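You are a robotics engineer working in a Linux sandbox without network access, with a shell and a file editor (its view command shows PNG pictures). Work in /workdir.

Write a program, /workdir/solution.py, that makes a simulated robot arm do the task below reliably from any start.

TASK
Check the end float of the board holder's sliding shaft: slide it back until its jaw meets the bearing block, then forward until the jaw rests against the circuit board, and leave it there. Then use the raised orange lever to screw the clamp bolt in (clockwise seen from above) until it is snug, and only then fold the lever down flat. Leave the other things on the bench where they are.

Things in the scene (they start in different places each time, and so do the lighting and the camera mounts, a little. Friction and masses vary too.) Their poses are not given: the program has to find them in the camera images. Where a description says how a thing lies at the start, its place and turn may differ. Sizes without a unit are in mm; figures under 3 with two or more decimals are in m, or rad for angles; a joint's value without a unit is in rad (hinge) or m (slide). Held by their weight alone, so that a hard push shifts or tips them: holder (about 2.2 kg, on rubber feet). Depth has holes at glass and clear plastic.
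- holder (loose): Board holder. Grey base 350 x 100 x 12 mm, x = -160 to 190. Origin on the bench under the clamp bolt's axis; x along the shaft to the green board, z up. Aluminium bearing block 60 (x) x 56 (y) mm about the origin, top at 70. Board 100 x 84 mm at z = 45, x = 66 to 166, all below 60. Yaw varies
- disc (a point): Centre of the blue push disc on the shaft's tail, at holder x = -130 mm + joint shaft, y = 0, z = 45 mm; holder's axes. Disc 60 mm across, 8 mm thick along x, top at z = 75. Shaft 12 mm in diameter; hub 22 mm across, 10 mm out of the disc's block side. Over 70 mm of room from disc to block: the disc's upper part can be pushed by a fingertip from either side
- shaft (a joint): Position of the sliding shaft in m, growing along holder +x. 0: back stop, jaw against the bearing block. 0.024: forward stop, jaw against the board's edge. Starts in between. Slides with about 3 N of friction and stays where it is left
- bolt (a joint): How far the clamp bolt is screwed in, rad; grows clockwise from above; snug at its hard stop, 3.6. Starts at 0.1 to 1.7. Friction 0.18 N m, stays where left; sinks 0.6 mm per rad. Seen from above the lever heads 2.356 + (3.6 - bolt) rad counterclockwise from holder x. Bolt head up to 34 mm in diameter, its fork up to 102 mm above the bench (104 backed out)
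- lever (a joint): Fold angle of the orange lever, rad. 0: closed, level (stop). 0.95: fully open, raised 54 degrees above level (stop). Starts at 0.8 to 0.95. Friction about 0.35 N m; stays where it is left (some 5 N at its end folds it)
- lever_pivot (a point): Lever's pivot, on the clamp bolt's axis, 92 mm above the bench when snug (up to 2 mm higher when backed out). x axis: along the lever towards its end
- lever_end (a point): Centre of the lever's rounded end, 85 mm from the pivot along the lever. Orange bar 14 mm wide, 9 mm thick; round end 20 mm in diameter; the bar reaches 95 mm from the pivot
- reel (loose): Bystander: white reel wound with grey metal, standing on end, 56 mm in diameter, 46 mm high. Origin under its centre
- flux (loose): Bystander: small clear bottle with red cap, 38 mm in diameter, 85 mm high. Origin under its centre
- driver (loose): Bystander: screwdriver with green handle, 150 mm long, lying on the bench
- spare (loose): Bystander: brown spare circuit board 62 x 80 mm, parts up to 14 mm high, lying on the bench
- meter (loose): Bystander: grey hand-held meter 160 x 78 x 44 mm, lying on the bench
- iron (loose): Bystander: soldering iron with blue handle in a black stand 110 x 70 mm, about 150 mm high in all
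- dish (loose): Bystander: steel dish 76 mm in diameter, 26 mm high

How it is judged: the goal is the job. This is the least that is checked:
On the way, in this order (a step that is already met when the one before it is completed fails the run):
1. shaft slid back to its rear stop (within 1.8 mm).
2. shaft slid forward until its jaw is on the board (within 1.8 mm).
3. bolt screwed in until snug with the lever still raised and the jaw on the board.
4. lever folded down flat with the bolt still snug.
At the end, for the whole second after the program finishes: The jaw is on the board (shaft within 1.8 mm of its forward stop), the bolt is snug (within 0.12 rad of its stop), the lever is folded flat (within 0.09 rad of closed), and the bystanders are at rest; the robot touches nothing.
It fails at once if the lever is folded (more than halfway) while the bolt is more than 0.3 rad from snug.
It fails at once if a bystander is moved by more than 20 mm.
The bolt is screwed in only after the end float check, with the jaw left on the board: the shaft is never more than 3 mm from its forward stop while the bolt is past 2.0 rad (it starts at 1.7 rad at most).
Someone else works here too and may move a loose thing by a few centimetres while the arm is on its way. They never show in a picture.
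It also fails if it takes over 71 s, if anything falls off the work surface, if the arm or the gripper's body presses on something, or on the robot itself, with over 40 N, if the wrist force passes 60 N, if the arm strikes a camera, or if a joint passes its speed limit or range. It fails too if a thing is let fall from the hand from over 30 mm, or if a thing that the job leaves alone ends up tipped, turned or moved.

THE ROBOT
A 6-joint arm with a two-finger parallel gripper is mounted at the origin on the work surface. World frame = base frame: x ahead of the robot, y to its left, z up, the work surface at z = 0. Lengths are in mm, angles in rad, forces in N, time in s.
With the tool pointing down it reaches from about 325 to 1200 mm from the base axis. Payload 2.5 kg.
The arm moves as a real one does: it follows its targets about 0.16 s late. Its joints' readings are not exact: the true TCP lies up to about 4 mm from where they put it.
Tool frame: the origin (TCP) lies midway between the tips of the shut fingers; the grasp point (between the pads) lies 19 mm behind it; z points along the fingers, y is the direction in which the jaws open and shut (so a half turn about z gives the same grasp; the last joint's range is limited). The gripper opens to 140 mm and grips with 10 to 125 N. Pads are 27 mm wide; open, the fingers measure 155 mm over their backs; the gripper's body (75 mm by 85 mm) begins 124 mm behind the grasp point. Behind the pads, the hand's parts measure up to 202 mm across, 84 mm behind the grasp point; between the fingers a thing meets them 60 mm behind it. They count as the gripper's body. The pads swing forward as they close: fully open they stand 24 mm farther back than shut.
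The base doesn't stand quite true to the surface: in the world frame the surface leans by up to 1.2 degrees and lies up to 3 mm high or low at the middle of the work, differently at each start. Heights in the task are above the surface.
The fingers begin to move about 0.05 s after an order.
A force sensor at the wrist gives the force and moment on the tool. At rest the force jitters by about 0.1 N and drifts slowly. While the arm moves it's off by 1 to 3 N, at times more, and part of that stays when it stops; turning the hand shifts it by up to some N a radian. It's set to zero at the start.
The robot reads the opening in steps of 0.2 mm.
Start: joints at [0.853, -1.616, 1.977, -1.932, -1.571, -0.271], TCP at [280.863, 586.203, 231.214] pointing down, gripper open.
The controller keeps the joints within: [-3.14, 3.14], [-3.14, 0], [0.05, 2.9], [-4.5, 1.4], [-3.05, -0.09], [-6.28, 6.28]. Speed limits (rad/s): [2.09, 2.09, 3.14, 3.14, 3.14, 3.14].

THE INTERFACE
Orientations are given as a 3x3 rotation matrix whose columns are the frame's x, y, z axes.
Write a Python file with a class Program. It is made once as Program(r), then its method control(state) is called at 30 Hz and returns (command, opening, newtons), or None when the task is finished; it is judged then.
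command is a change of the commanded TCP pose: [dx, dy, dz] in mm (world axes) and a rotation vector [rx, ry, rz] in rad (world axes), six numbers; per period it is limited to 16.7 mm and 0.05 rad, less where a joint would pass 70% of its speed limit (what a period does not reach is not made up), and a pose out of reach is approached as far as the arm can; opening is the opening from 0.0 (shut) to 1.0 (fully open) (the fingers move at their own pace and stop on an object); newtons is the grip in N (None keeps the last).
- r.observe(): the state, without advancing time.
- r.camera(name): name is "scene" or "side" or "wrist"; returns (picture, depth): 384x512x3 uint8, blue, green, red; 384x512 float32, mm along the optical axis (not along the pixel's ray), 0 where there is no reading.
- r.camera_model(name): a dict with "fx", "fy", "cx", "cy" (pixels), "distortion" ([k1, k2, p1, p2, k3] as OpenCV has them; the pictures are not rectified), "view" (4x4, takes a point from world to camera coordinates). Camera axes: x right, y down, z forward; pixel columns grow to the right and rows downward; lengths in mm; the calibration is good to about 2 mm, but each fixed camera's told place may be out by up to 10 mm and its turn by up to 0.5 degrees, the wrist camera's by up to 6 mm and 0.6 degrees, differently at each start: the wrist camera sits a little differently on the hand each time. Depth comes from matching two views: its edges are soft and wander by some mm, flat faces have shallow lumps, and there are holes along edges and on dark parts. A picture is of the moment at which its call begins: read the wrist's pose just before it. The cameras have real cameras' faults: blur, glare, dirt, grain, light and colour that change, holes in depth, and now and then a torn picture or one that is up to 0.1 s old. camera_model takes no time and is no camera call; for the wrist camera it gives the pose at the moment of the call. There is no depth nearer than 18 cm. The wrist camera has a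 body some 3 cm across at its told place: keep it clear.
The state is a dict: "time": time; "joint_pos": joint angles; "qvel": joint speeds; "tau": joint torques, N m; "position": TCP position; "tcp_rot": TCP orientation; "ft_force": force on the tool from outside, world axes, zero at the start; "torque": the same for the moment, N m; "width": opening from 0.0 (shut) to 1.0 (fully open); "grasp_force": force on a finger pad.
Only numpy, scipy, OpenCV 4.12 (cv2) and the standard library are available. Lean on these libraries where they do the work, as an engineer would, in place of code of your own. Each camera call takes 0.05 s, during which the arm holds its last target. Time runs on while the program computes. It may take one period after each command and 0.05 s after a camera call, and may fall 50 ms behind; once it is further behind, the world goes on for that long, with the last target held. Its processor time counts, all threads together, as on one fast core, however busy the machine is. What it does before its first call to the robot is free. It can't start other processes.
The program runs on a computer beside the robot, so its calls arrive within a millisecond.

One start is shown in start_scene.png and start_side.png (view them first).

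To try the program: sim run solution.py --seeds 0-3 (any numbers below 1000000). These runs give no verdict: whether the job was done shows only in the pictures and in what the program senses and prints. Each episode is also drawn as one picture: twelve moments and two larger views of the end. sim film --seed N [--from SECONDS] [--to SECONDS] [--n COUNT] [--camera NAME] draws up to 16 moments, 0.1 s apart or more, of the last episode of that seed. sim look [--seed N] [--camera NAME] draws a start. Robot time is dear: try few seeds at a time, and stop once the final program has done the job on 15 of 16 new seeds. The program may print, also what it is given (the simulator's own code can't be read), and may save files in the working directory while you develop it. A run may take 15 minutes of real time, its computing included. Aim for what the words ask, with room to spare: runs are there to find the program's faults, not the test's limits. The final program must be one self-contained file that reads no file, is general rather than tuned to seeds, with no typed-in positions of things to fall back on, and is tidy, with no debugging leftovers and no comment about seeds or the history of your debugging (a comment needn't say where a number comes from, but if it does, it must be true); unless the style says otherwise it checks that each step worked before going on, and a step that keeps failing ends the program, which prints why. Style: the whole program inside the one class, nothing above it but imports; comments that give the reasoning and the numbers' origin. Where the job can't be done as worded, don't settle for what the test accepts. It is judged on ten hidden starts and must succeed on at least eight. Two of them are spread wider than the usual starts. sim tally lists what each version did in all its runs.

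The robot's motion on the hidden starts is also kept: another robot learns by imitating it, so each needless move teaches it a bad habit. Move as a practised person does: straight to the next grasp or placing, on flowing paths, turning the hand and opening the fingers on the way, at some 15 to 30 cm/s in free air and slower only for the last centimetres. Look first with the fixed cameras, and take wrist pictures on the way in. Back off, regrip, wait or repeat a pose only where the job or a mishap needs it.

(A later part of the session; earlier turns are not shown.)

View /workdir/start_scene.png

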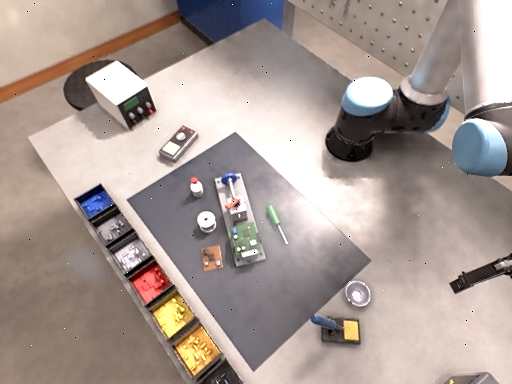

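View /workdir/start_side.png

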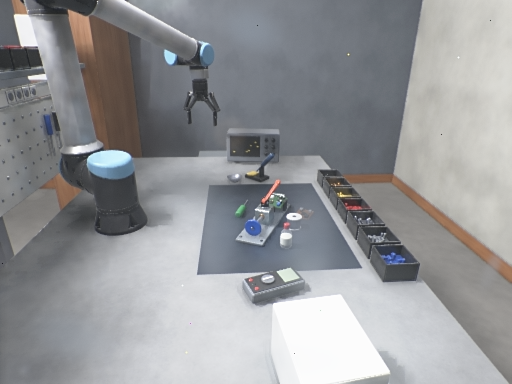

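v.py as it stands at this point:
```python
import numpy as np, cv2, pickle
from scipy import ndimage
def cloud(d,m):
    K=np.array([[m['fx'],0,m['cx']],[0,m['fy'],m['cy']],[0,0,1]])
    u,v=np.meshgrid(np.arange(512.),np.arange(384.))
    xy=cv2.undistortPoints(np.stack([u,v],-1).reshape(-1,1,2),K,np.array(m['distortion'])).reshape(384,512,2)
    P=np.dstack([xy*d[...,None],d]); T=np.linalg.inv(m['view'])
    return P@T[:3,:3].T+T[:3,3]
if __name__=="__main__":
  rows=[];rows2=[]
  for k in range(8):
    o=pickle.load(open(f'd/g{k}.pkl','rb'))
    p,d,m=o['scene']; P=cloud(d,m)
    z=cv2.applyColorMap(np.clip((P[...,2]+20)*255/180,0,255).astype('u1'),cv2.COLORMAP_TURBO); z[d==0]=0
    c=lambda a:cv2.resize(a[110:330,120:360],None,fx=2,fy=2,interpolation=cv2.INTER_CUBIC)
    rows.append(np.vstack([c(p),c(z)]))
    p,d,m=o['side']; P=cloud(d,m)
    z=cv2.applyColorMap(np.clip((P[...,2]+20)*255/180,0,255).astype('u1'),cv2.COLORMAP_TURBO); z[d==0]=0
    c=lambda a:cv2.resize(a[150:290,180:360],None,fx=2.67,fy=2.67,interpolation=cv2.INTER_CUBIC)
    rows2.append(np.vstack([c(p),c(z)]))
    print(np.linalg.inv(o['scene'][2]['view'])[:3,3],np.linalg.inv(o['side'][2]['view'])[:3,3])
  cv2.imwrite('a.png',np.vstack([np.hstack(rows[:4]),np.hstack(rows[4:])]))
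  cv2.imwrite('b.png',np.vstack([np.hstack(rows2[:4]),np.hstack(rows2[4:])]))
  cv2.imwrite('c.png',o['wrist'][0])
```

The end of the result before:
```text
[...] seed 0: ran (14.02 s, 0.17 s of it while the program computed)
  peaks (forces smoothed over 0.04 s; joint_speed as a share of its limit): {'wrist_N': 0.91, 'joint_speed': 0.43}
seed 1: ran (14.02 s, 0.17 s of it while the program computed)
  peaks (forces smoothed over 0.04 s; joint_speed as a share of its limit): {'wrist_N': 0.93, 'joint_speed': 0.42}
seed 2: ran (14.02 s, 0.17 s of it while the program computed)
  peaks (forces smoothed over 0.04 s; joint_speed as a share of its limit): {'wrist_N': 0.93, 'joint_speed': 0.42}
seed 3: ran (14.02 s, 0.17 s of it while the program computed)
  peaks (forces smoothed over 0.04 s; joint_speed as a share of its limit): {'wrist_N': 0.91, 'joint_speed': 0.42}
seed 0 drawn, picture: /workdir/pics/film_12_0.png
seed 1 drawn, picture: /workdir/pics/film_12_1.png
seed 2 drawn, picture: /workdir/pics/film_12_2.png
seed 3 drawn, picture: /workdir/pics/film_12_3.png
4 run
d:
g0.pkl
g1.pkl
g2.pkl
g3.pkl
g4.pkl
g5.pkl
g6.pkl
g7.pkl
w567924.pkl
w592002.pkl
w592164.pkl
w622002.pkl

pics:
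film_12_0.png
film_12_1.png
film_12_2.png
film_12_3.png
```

```bash
cd /workdir; cat > v2.py <<'E'
from v import *
import glob
rows=[]
for f in sorted(glob.glob('d/w*')):
    o=pickle.load(open(f,'rb'))
    rows.append(np.hstack([o[k][0] for k in ('h1','h2','h5','h6')]))
cv2.imwrite('a.png',np.vstack(rows))
rows=[]
for k in ('h2','h4'):
    p,d,m,st=o[k]; P=cloud(d,m)
    z=cv2.applyColorMap(np.clip((P[...,2]+20)*255/180,0,255).astype('u1'),cv2.COLORMAP_TURBO); z[d==0]=0
    rows.append(cv2.resize(np.hstack([p,z]),None,fx=2,fy=2,interpolation=cv2.INTER_CUBIC))
cv2.imwrite('b.png',np.vstack(rows))
np.set_printoptions(precision=2,suppress=True,linewidth=200)
for st,p,h in o['log'][::8]: print('%.2f'%st['time'],st['position']-p,st['ft_force'],st['torque']*1000,'%.3f'%st['width'])
E
python3 v2.py
```

View /workdir/a.png

View /workdir/b.png

View /workdir/pics/film_12_0.png

```text
0.00 [0. 0. 0.] [0. 0. 0.] [-0.11  1.08  0.81] 1.000
0.54 [-5.38 10.85  0.11] [ 0.27  0.85 -0.11] [100.51  38.54  -6.23] 0.633
0.81 [-12.34  24.96   0.21] [0.07 0.58 2.28] [79.83 41.4   4.15] 0.251
1.07 [-17.59  36.14   0.46] [-0.59 -0.74  0.41] [56.34 28.76  0.44] 0.250
1.34 [-21.28  44.14   0.57] [-0.2  -1.11 -2.33] [48.67 19.47 -4.53] 0.250
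1.61 [-23.47  49.02   0.59] [0.36 0.02 0.14] [ 21.99   6.7  -10.32] 0.250
1.88 [-24.18  50.78   0.54] [-0.75 -1.13  1.71] [ -8.93  -0.29 -12.94] 0.250
2.14 [-23.44  49.3    0.49] [-1.02 -0.66  0.39] [-17.52 -11.64 -11.97] 0.250
2.41 [-21.23  44.47   0.5 ] [-2.25  1.52  0.18] [-24.37 -33.09  -8.04] 0.250
2.67 [-17.45  36.31   0.45] [-2.17 -0.4  -1.29] [-55.31 -44.15 -15.34] 0.250
2.94 [-12.07  24.91   0.3 ] [-0.9  -0.47 -0.08] [-77.1  -58.37 -19.97] 0.250
3.21 [-5.04 10.31  0.14] [-1.15 -2.2  -0.09] [-96.98 -54.73 -16.14] 0.250
3.48 [-0.25  0.48 -0.04] [-1.3  -0.77 -0.01] [-26.43 -16.19 -15.54] 0.250
3.74 [0.01 0.01 0.01] [-0.98 -0.83  0.04] [ -2.98 -16.3  -13.45] 0.250
4.11 [ 0.17  1.8  10.53] [-1.31 -0.72  0.87] [  8.06 -15.42 -19.4 ] 0.250
4.38 [ 0.2   3.67 20.84] [-2.67 -0.83  0.44] [ -4.96 -16.94 -17.76] 0.250
4.64 [ 0.12  3.37 18.99] [-0.83 -1.2   0.97] [-15.33 -14.51 -19.62] 0.250
4.91 [-0.13  0.98  4.87] [-1.19 -1.44 -1.14] [-21.9  -19.85 -18.81] 0.250
5.17 [-0.05  0.04  0.1 ] [-1.14 -0.66 -0.08] [ -0.37 -18.77 -13.81] 0.250
5.49 [ 0.01 -0.01  1.19] [-1.1  -0.6   0.18] [ -3.81 -14.52 -20.8 ] 0.250
5.76 [ 0.17 -0.07 11.65] [-0.41 -1.56  0.9 ] [ -7.69  -9.96 -13.18] 0.250
6.03 [-0.05  0.04  5.99] [-1.3  -0.41  0.23] [ -4.04 -20.5  -12.4 ] 0.250
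6.29 [-0.03  0.03  0.17] [-1.03 -0.79  0.11] [ -5.58 -14.59 -17.33] 0.250
6.61 [ 0.01 -0.02 -0.36] [-0.95 -0.92 -0.07] [ -0.85 -20.29  -3.08] 0.250
6.88 [ -0.19   0.1  -16.25] [-0.58 -1.08  0.79] [-14.94  -7.3   -9.54] 0.000
7.14 [  0.06  -0.02 -24.88] [ 1.48 -1.    0.82] [ -1.34  -7.96 -10.05] 0.000
7.41 [  0.25  -0.12 -19.08] [-1.26 -1.85 -0.25] [ -2.58 -15.69 -10.45] 0.000
7.67 [ 0.28 -0.12 -2.33] [-0.67 -1.13  0.76] [  4.91 -10.06 -10.82] 0.000
7.94 [ 0.03 -0.   -0.04] [-1.08 -0.82 -0.27] [-2.95 -5.33 -7.53] 0.000
8.26 [-2.2  -5.21 -0.  ] [-1.29 -1.17 -0.38] [-70.82  15.48 -19.42] 0.129
8.53 [ -9.   -21.53   0.02] [-0.21 -2.06  0.23] [-84.25  24.91  -3.85] 0.250
8.79 [-10.4  -25.11   0.05] [-0.97 -1.14  1.34] [ 15.6  -12.08 -21.69] 0.250
9.06 [ -5.69 -13.71   0.03] [-0.71 -1.17  0.8 ] [ 96.06 -51.71 -16.71] 0.250
9.32 [-0.29 -0.67 -0.  ] [-0.72 -0.65 -0.09] [ 32.16 -35.38 -15.55] 0.250
9.59 [ 0.02 -0.02  0.03] [-1.28 -0.97  0.05] [ -2.26 -16.34 -16.54] 0.250
9.91 [1.7  0.73 0.01] [-1.03 -1.32 -0.03] [ 11.02 -31.17 -15.62] 0.250
10.18 [4.29 1.91 0.02] [-1.05 -0.85  0.17] [  2.5  -34.74 -15.73] 0.250
10.44 [6.24 2.75 0.02] [-1.74 -0.67 -0.03] [ -0.05 -21.5   -9.02] 0.250
10.71 [7.45 3.3  0.01] [-0.77  1.31  0.12] [  1.62 -28.31 -17.1 ] 0.250
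10.97 [7.94 3.52 0.03] [-1.79  0.9   0.72] [ -3.94 -19.38 -13.39] 0.250
11.24 [7.71 3.4  0.03] [-2.48 -0.61  0.53] [ -9.96 -26.7   -7.72] 0.250
11.51 [6.75 2.98 0.03] [-2.25  1.3  -0.23] [-22.52 -14.81  -1.07] 0.250
11.78 [5.06 2.24 0.02] [-1.92  1.12  0.47] [-25.37  -9.98  -1.35] 0.250
12.04 [2.65 1.16 0.02] [-2.01  1.53 -0.11] [-26.01 -17.29  -0.91] 0.250
12.31 [0.24 0.1  0.01] [-1.6   1.36  0.03] [-24.86  -3.77  13.72] 0.250
12.57 [0.02 0.01 0.01] [-1.63  1.39  0.02] [-24.98 -20.94   4.28] 0.250
```

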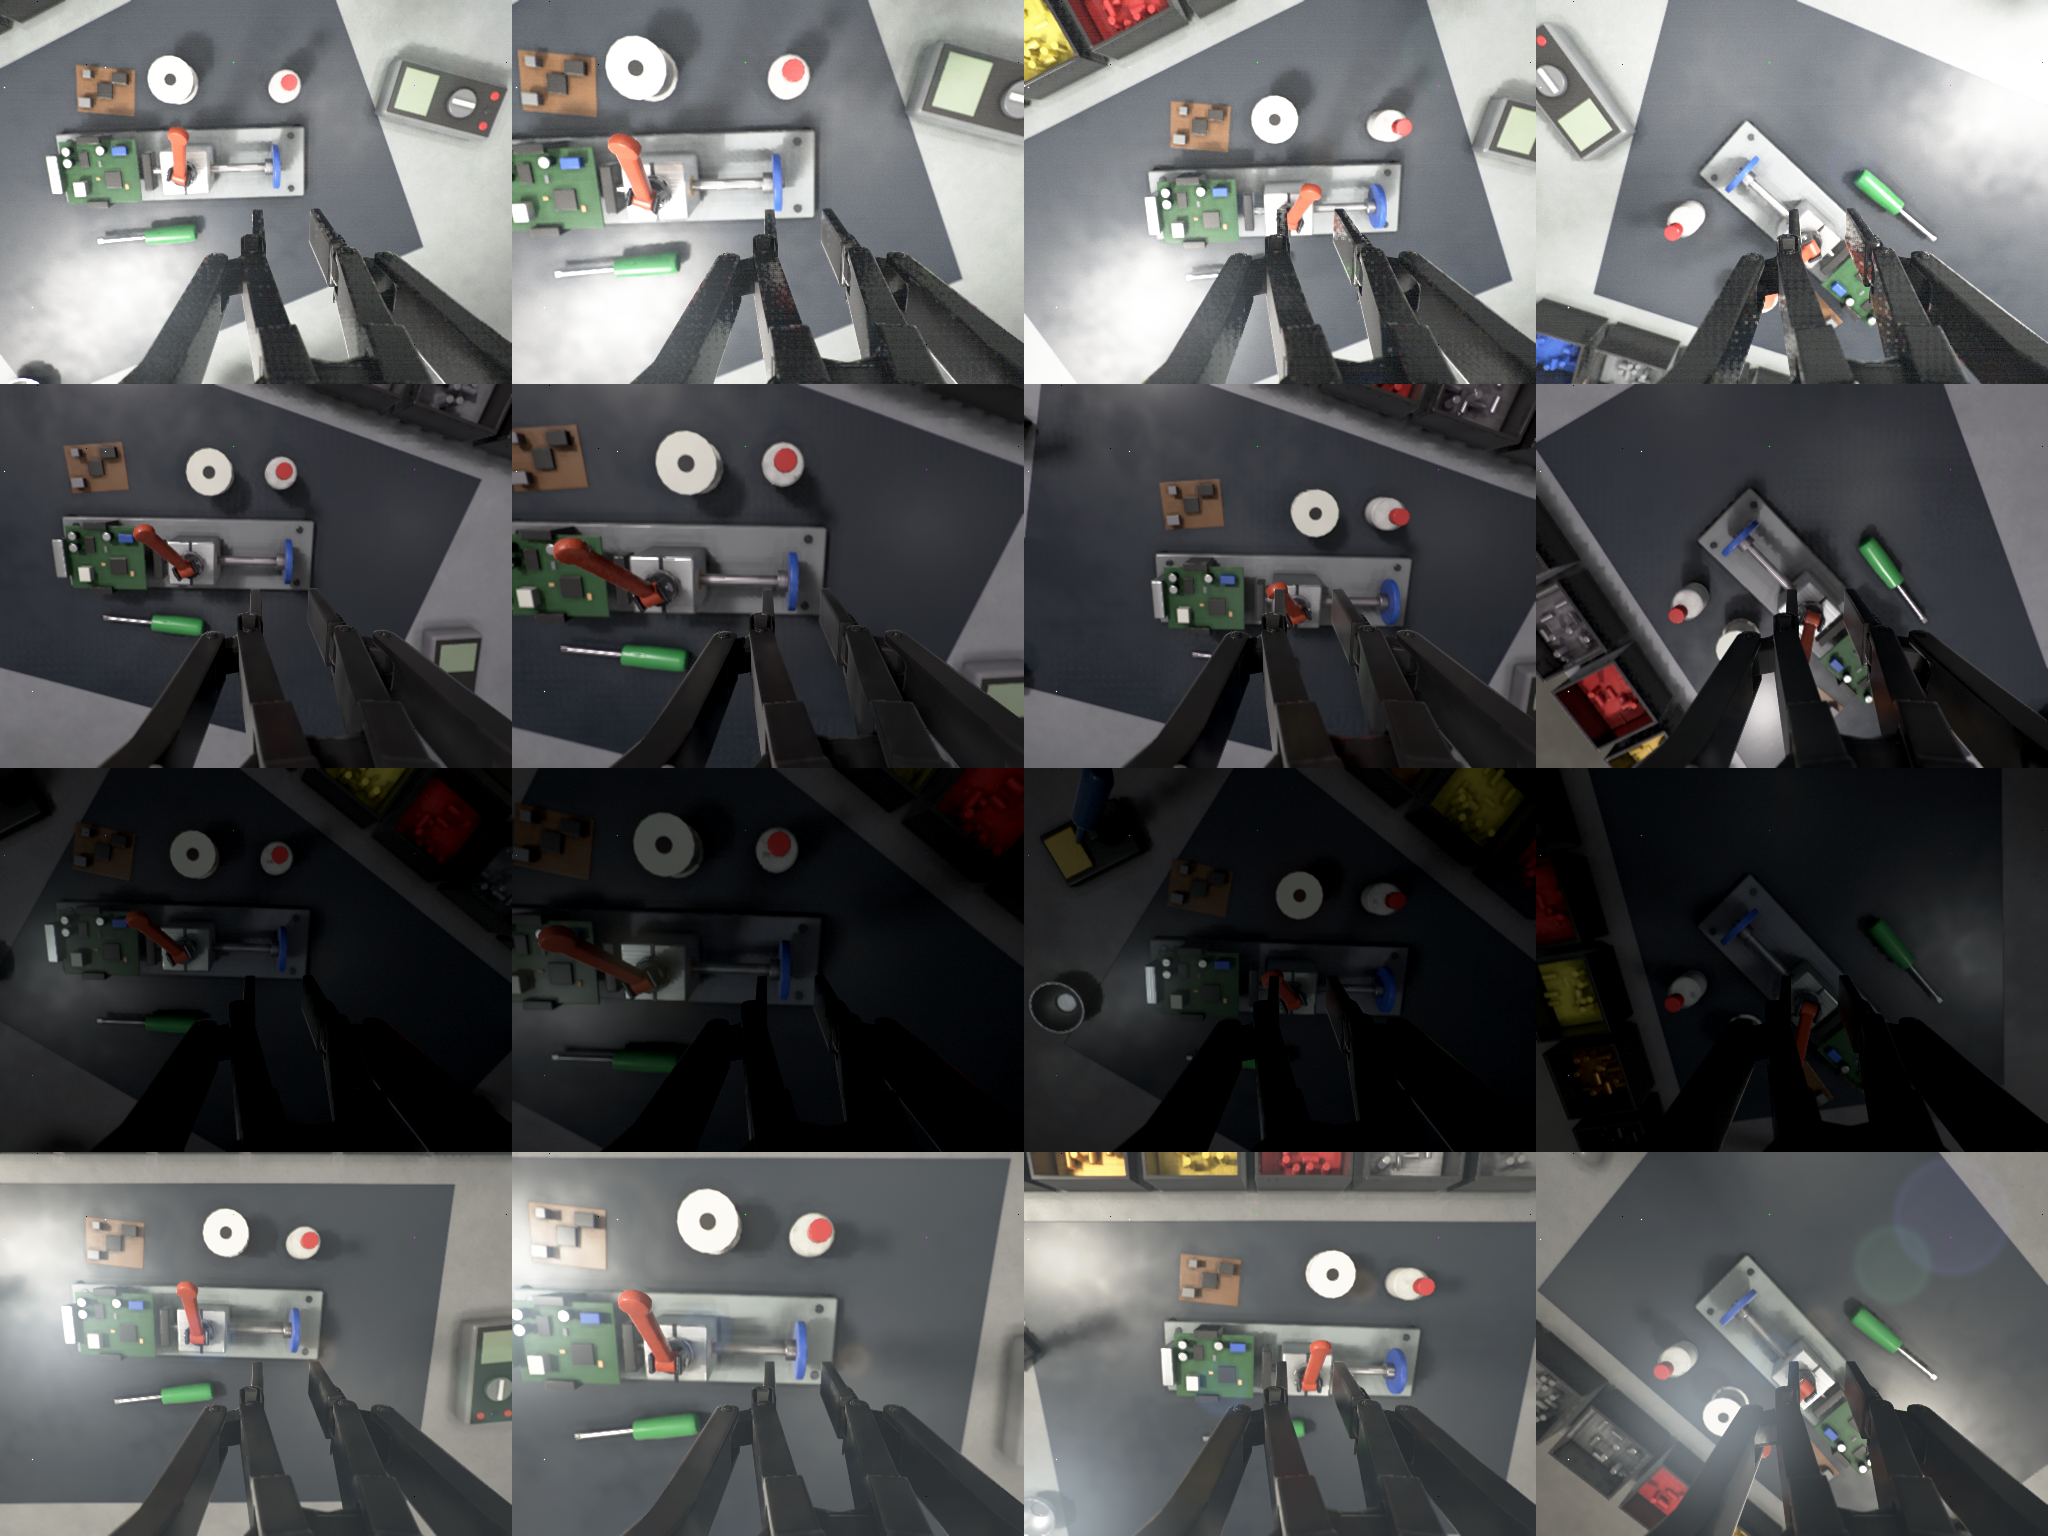

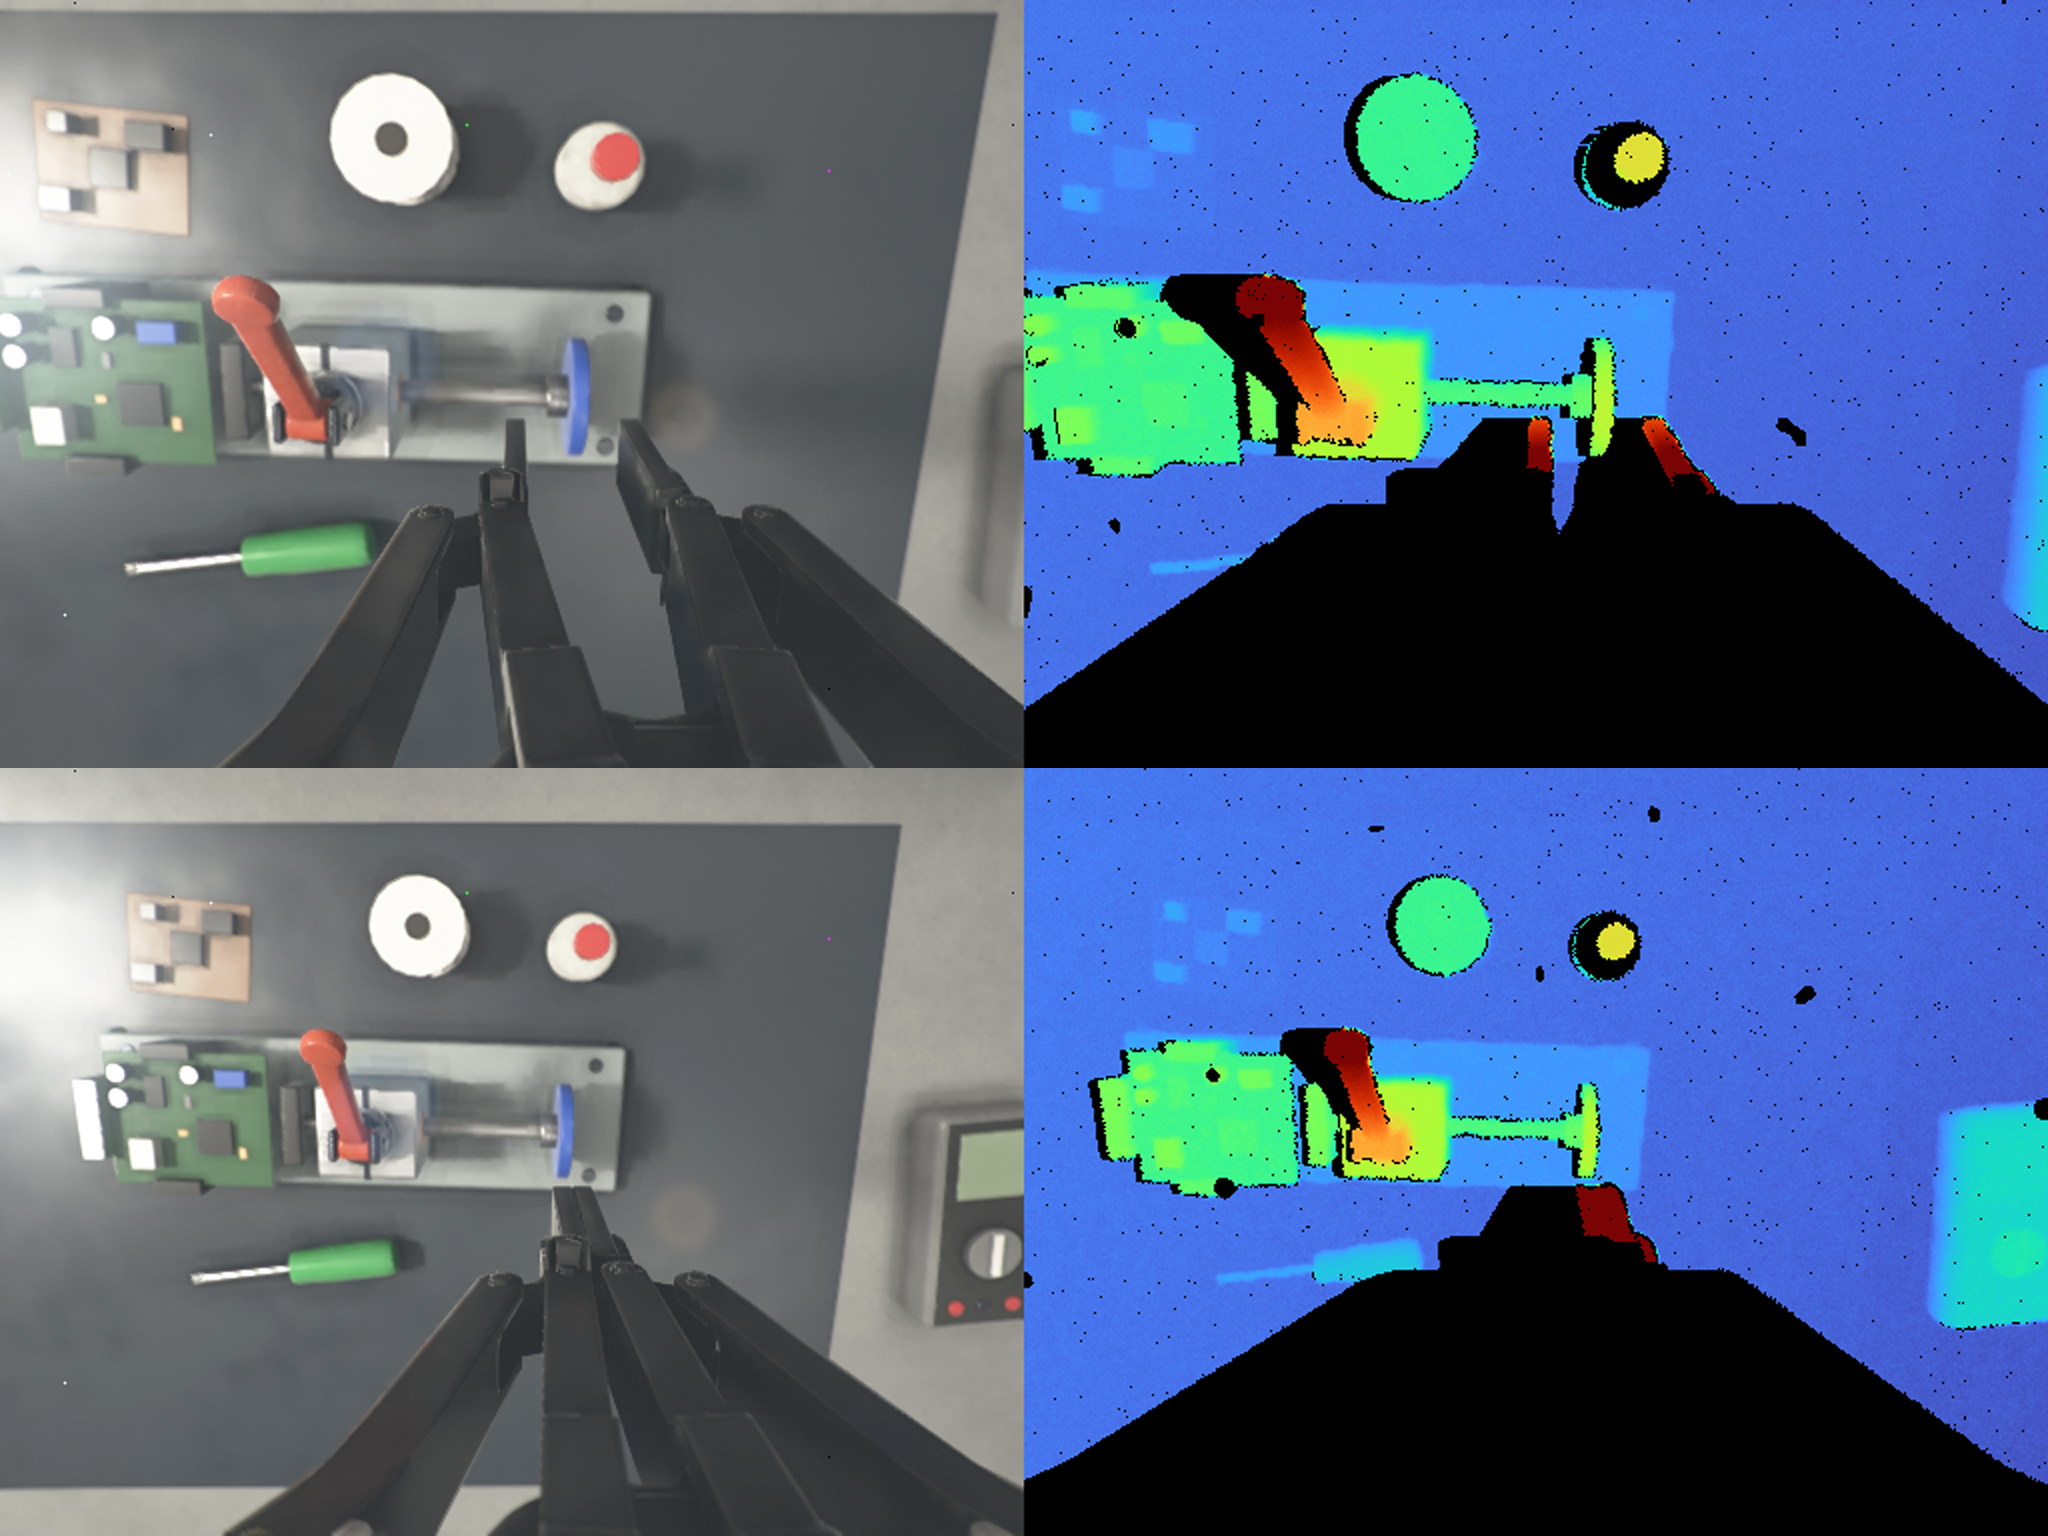

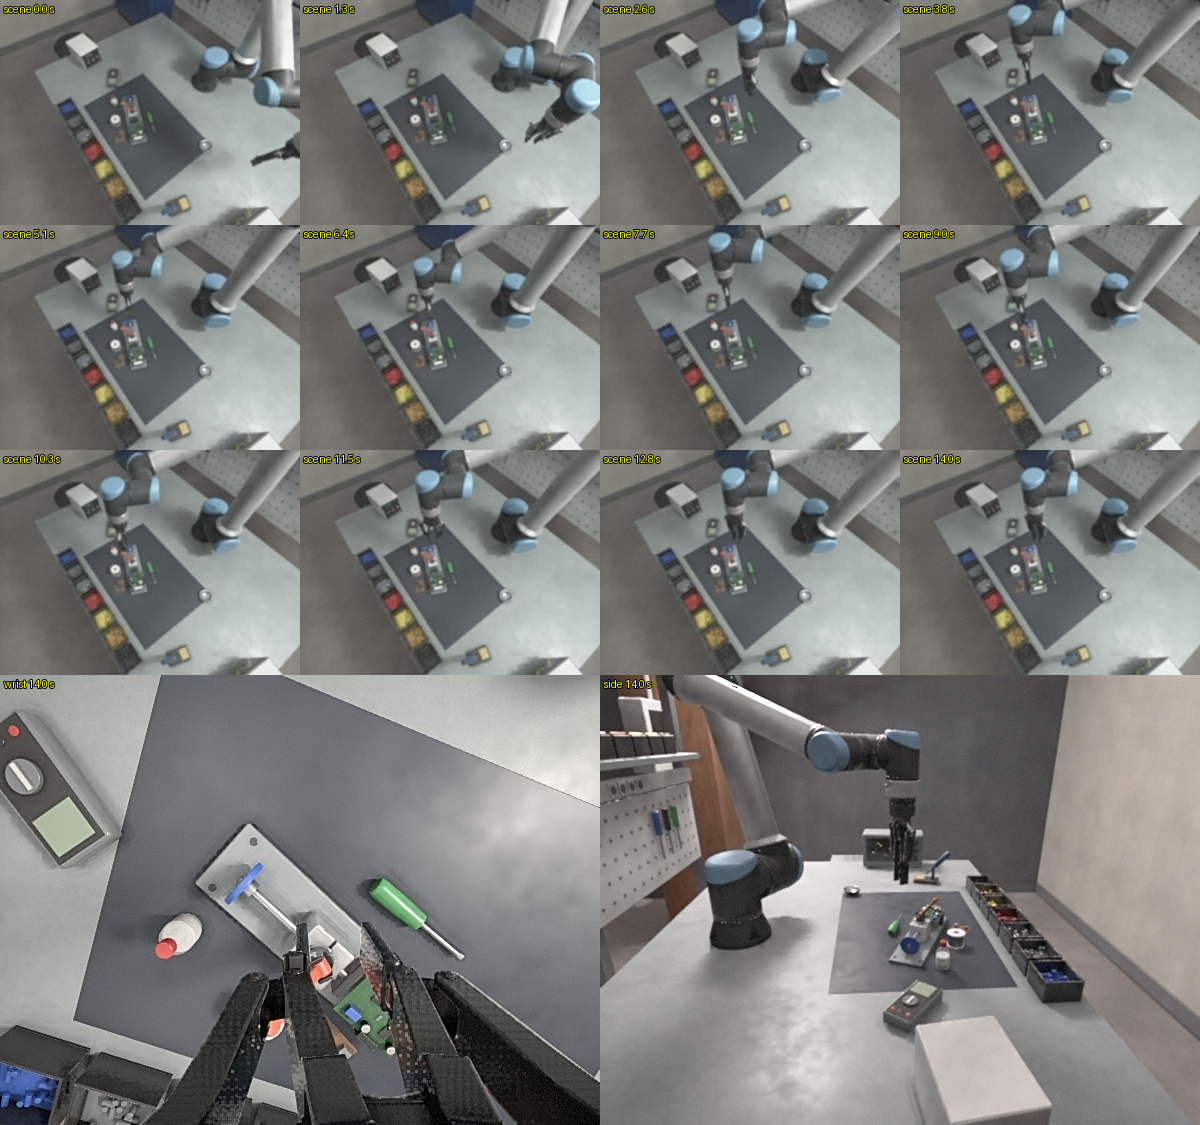

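```bash
cd /workdir; cat > v3.py <<'E'
from v import *
import glob
np.set_printoptions(precision=3,suppress=True,linewidth=200)
def plane(Q):
    Q=Q[::7]; Q=Q[abs(Q[:,2])<30]; A=np.c_[Q[:,:2]-[580,0],np.ones(len(Q))]; c=np.array([0,0,np.median(Q[:,2])])
    for t in (8,5,3,2,2):
        k=np.abs(A@c-Q[:,2])<t; c=np.linalg.lstsq(A[k],Q[k,2],rcond=None)[0]
    return c,np.std((A@c-Q[:,2])[k])
def sc(a,b,c,ra,rb,s):
    im=np.zeros((int((rb[1]-rb[0])*s),int((ra[1]-ra[0])*s),3),'u1')
    for g in range(-500,500,10):
        cv2.line(im,(int((g-ra[0])*s),0),(int((g-ra[0])*s),9999),(90,90,90) if g==0 else (35,35,35)); cv2.line(im,(0,int((rb[1]-g)*s)),(9999,int((rb[1]-g)*s)),(90,90,90) if g==0 else (35,35,35))
    col=cv2.applyColorMap(np.clip(c,0,255).astype('u1')[:,None],cv2.COLORMAP_TURBO)[:,0]
    for i in np.argsort(c):
        cv2.circle(im,(int((a[i]-ra[0])*s),int((rb[1]-b[i])*s)),1,col[i].tolist(),-1)
    return im
if __name__=="__main__":
  F=[]
  for f in sorted(glob.glob('d/w*')):
    o=pickle.load(open(f,'rb')); x,y,a,_=o['pose']; row=[]
    for k in ('h1','h2','h3','h4','h5','h6'):
        p,d,m,st=o[k]; Q=cloud(d,m)[d>0]; print(k,*plane(Q))
        T=(Q-st['position'])@st['tcp_rot']; T=T[(abs(T[:,0])<25)&(abs(T[:,1])<40)&(T[:,2]<15)]
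        if k in('h1','h2','h4'): row+= [sc(T[:,1],T[:,0],(T[:,2]+50)*4,(-40,40),(-20,30),4),]
        if k in('h1','h2','h4'): row+= [sc(T[:,1],T[:,2],(T[:,0]+20)*5,(-40,40),(-40,10),4),]
    F.append(np.hstack(row))
  cv2.imwrite('b.png',np.vstack(F))
  p,d,m,st=o['h2']; Q=cloud(d,m)[d>0]; c,_=plane(Q); h=Q[:,2]-(Q[:,:2]-[580,0])@c[:2]-c[2]
  u=(Q[:,0]-x)*np.cos(a)+(Q[:,1]-y)*np.sin(a); v=-(Q[:,0]-x)*np.sin(a)+(Q[:,1]-y)*np.cos(a); k=(abs(v)<80)&(u>-180)&(u<200)
  u,v,h=u[k],v[k],h[k]
  k=abs(u)<45
  cv2.imwrite('a.png',np.vstack([sc(u,v,h*1.5+20,(-180,200),(-80,80),4),np.hstack([sc(u,h,v*1.5+128,(-180,80),(-10,180),4),sc(v[k],h[k],u[k]*2+128,(-80,40),(-10,180),4)])]))
E
python3 v3.py
```

View /workdir/a.png

View /workdir/b.png

```text
h1 [0.004 0.02  9.748] 0.9008783415541836
h2 [0.004 0.02  9.857] 0.8198893739910033
h3 [0.004 0.02  9.797] 0.7923980329069987
h4 [0.004 0.02  9.884] 0.8696072243611314
h5 [0.004 0.02  8.994] 0.8854562066649333
h6 [0.008 0.004 7.949] 0.8855970442056381
h1 [0.019 0.01  5.411] 0.8843159984048664
h2 [0.018 0.01  5.578] 0.8107744508203543
h3 [0.018 0.01  5.558] 0.7784564015902015
h4 [0.018 0.01  5.52 ] 0.8734683565611209
h5 [0.018 0.01  5.164] 0.8661898971396755
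h6 [0.029 0.007 4.945] 0.8681856807257601
h1 [-0.017 -0.001  3.895] 0.8869016213639646
h2 [-0.018 -0.     3.902] 0.7844840197209317
h3 [-0.019 -0.     3.845] 0.766305459783308
h4 [-0.017 -0.001  3.958] 0.866940353289813
h5 [-0.018 -0.001  3.814] 0.8745635688708608
h6 [-0.01   0.002  3.479] 0.8643159933416082
h1 [0.006 0.01  4.326] 0.8821418212971597
h2 [0.007 0.01  3.664] 0.8002797111808767
h3 [0.007 0.01  3.429] 0.7649632254868939
h4 [0.006 0.01  4.142] 0.868181293891014
h5 [0.006 0.01  4.681] 0.873273956844577
h6 [0.004 0.018 4.691] 0.8628485244010885
```

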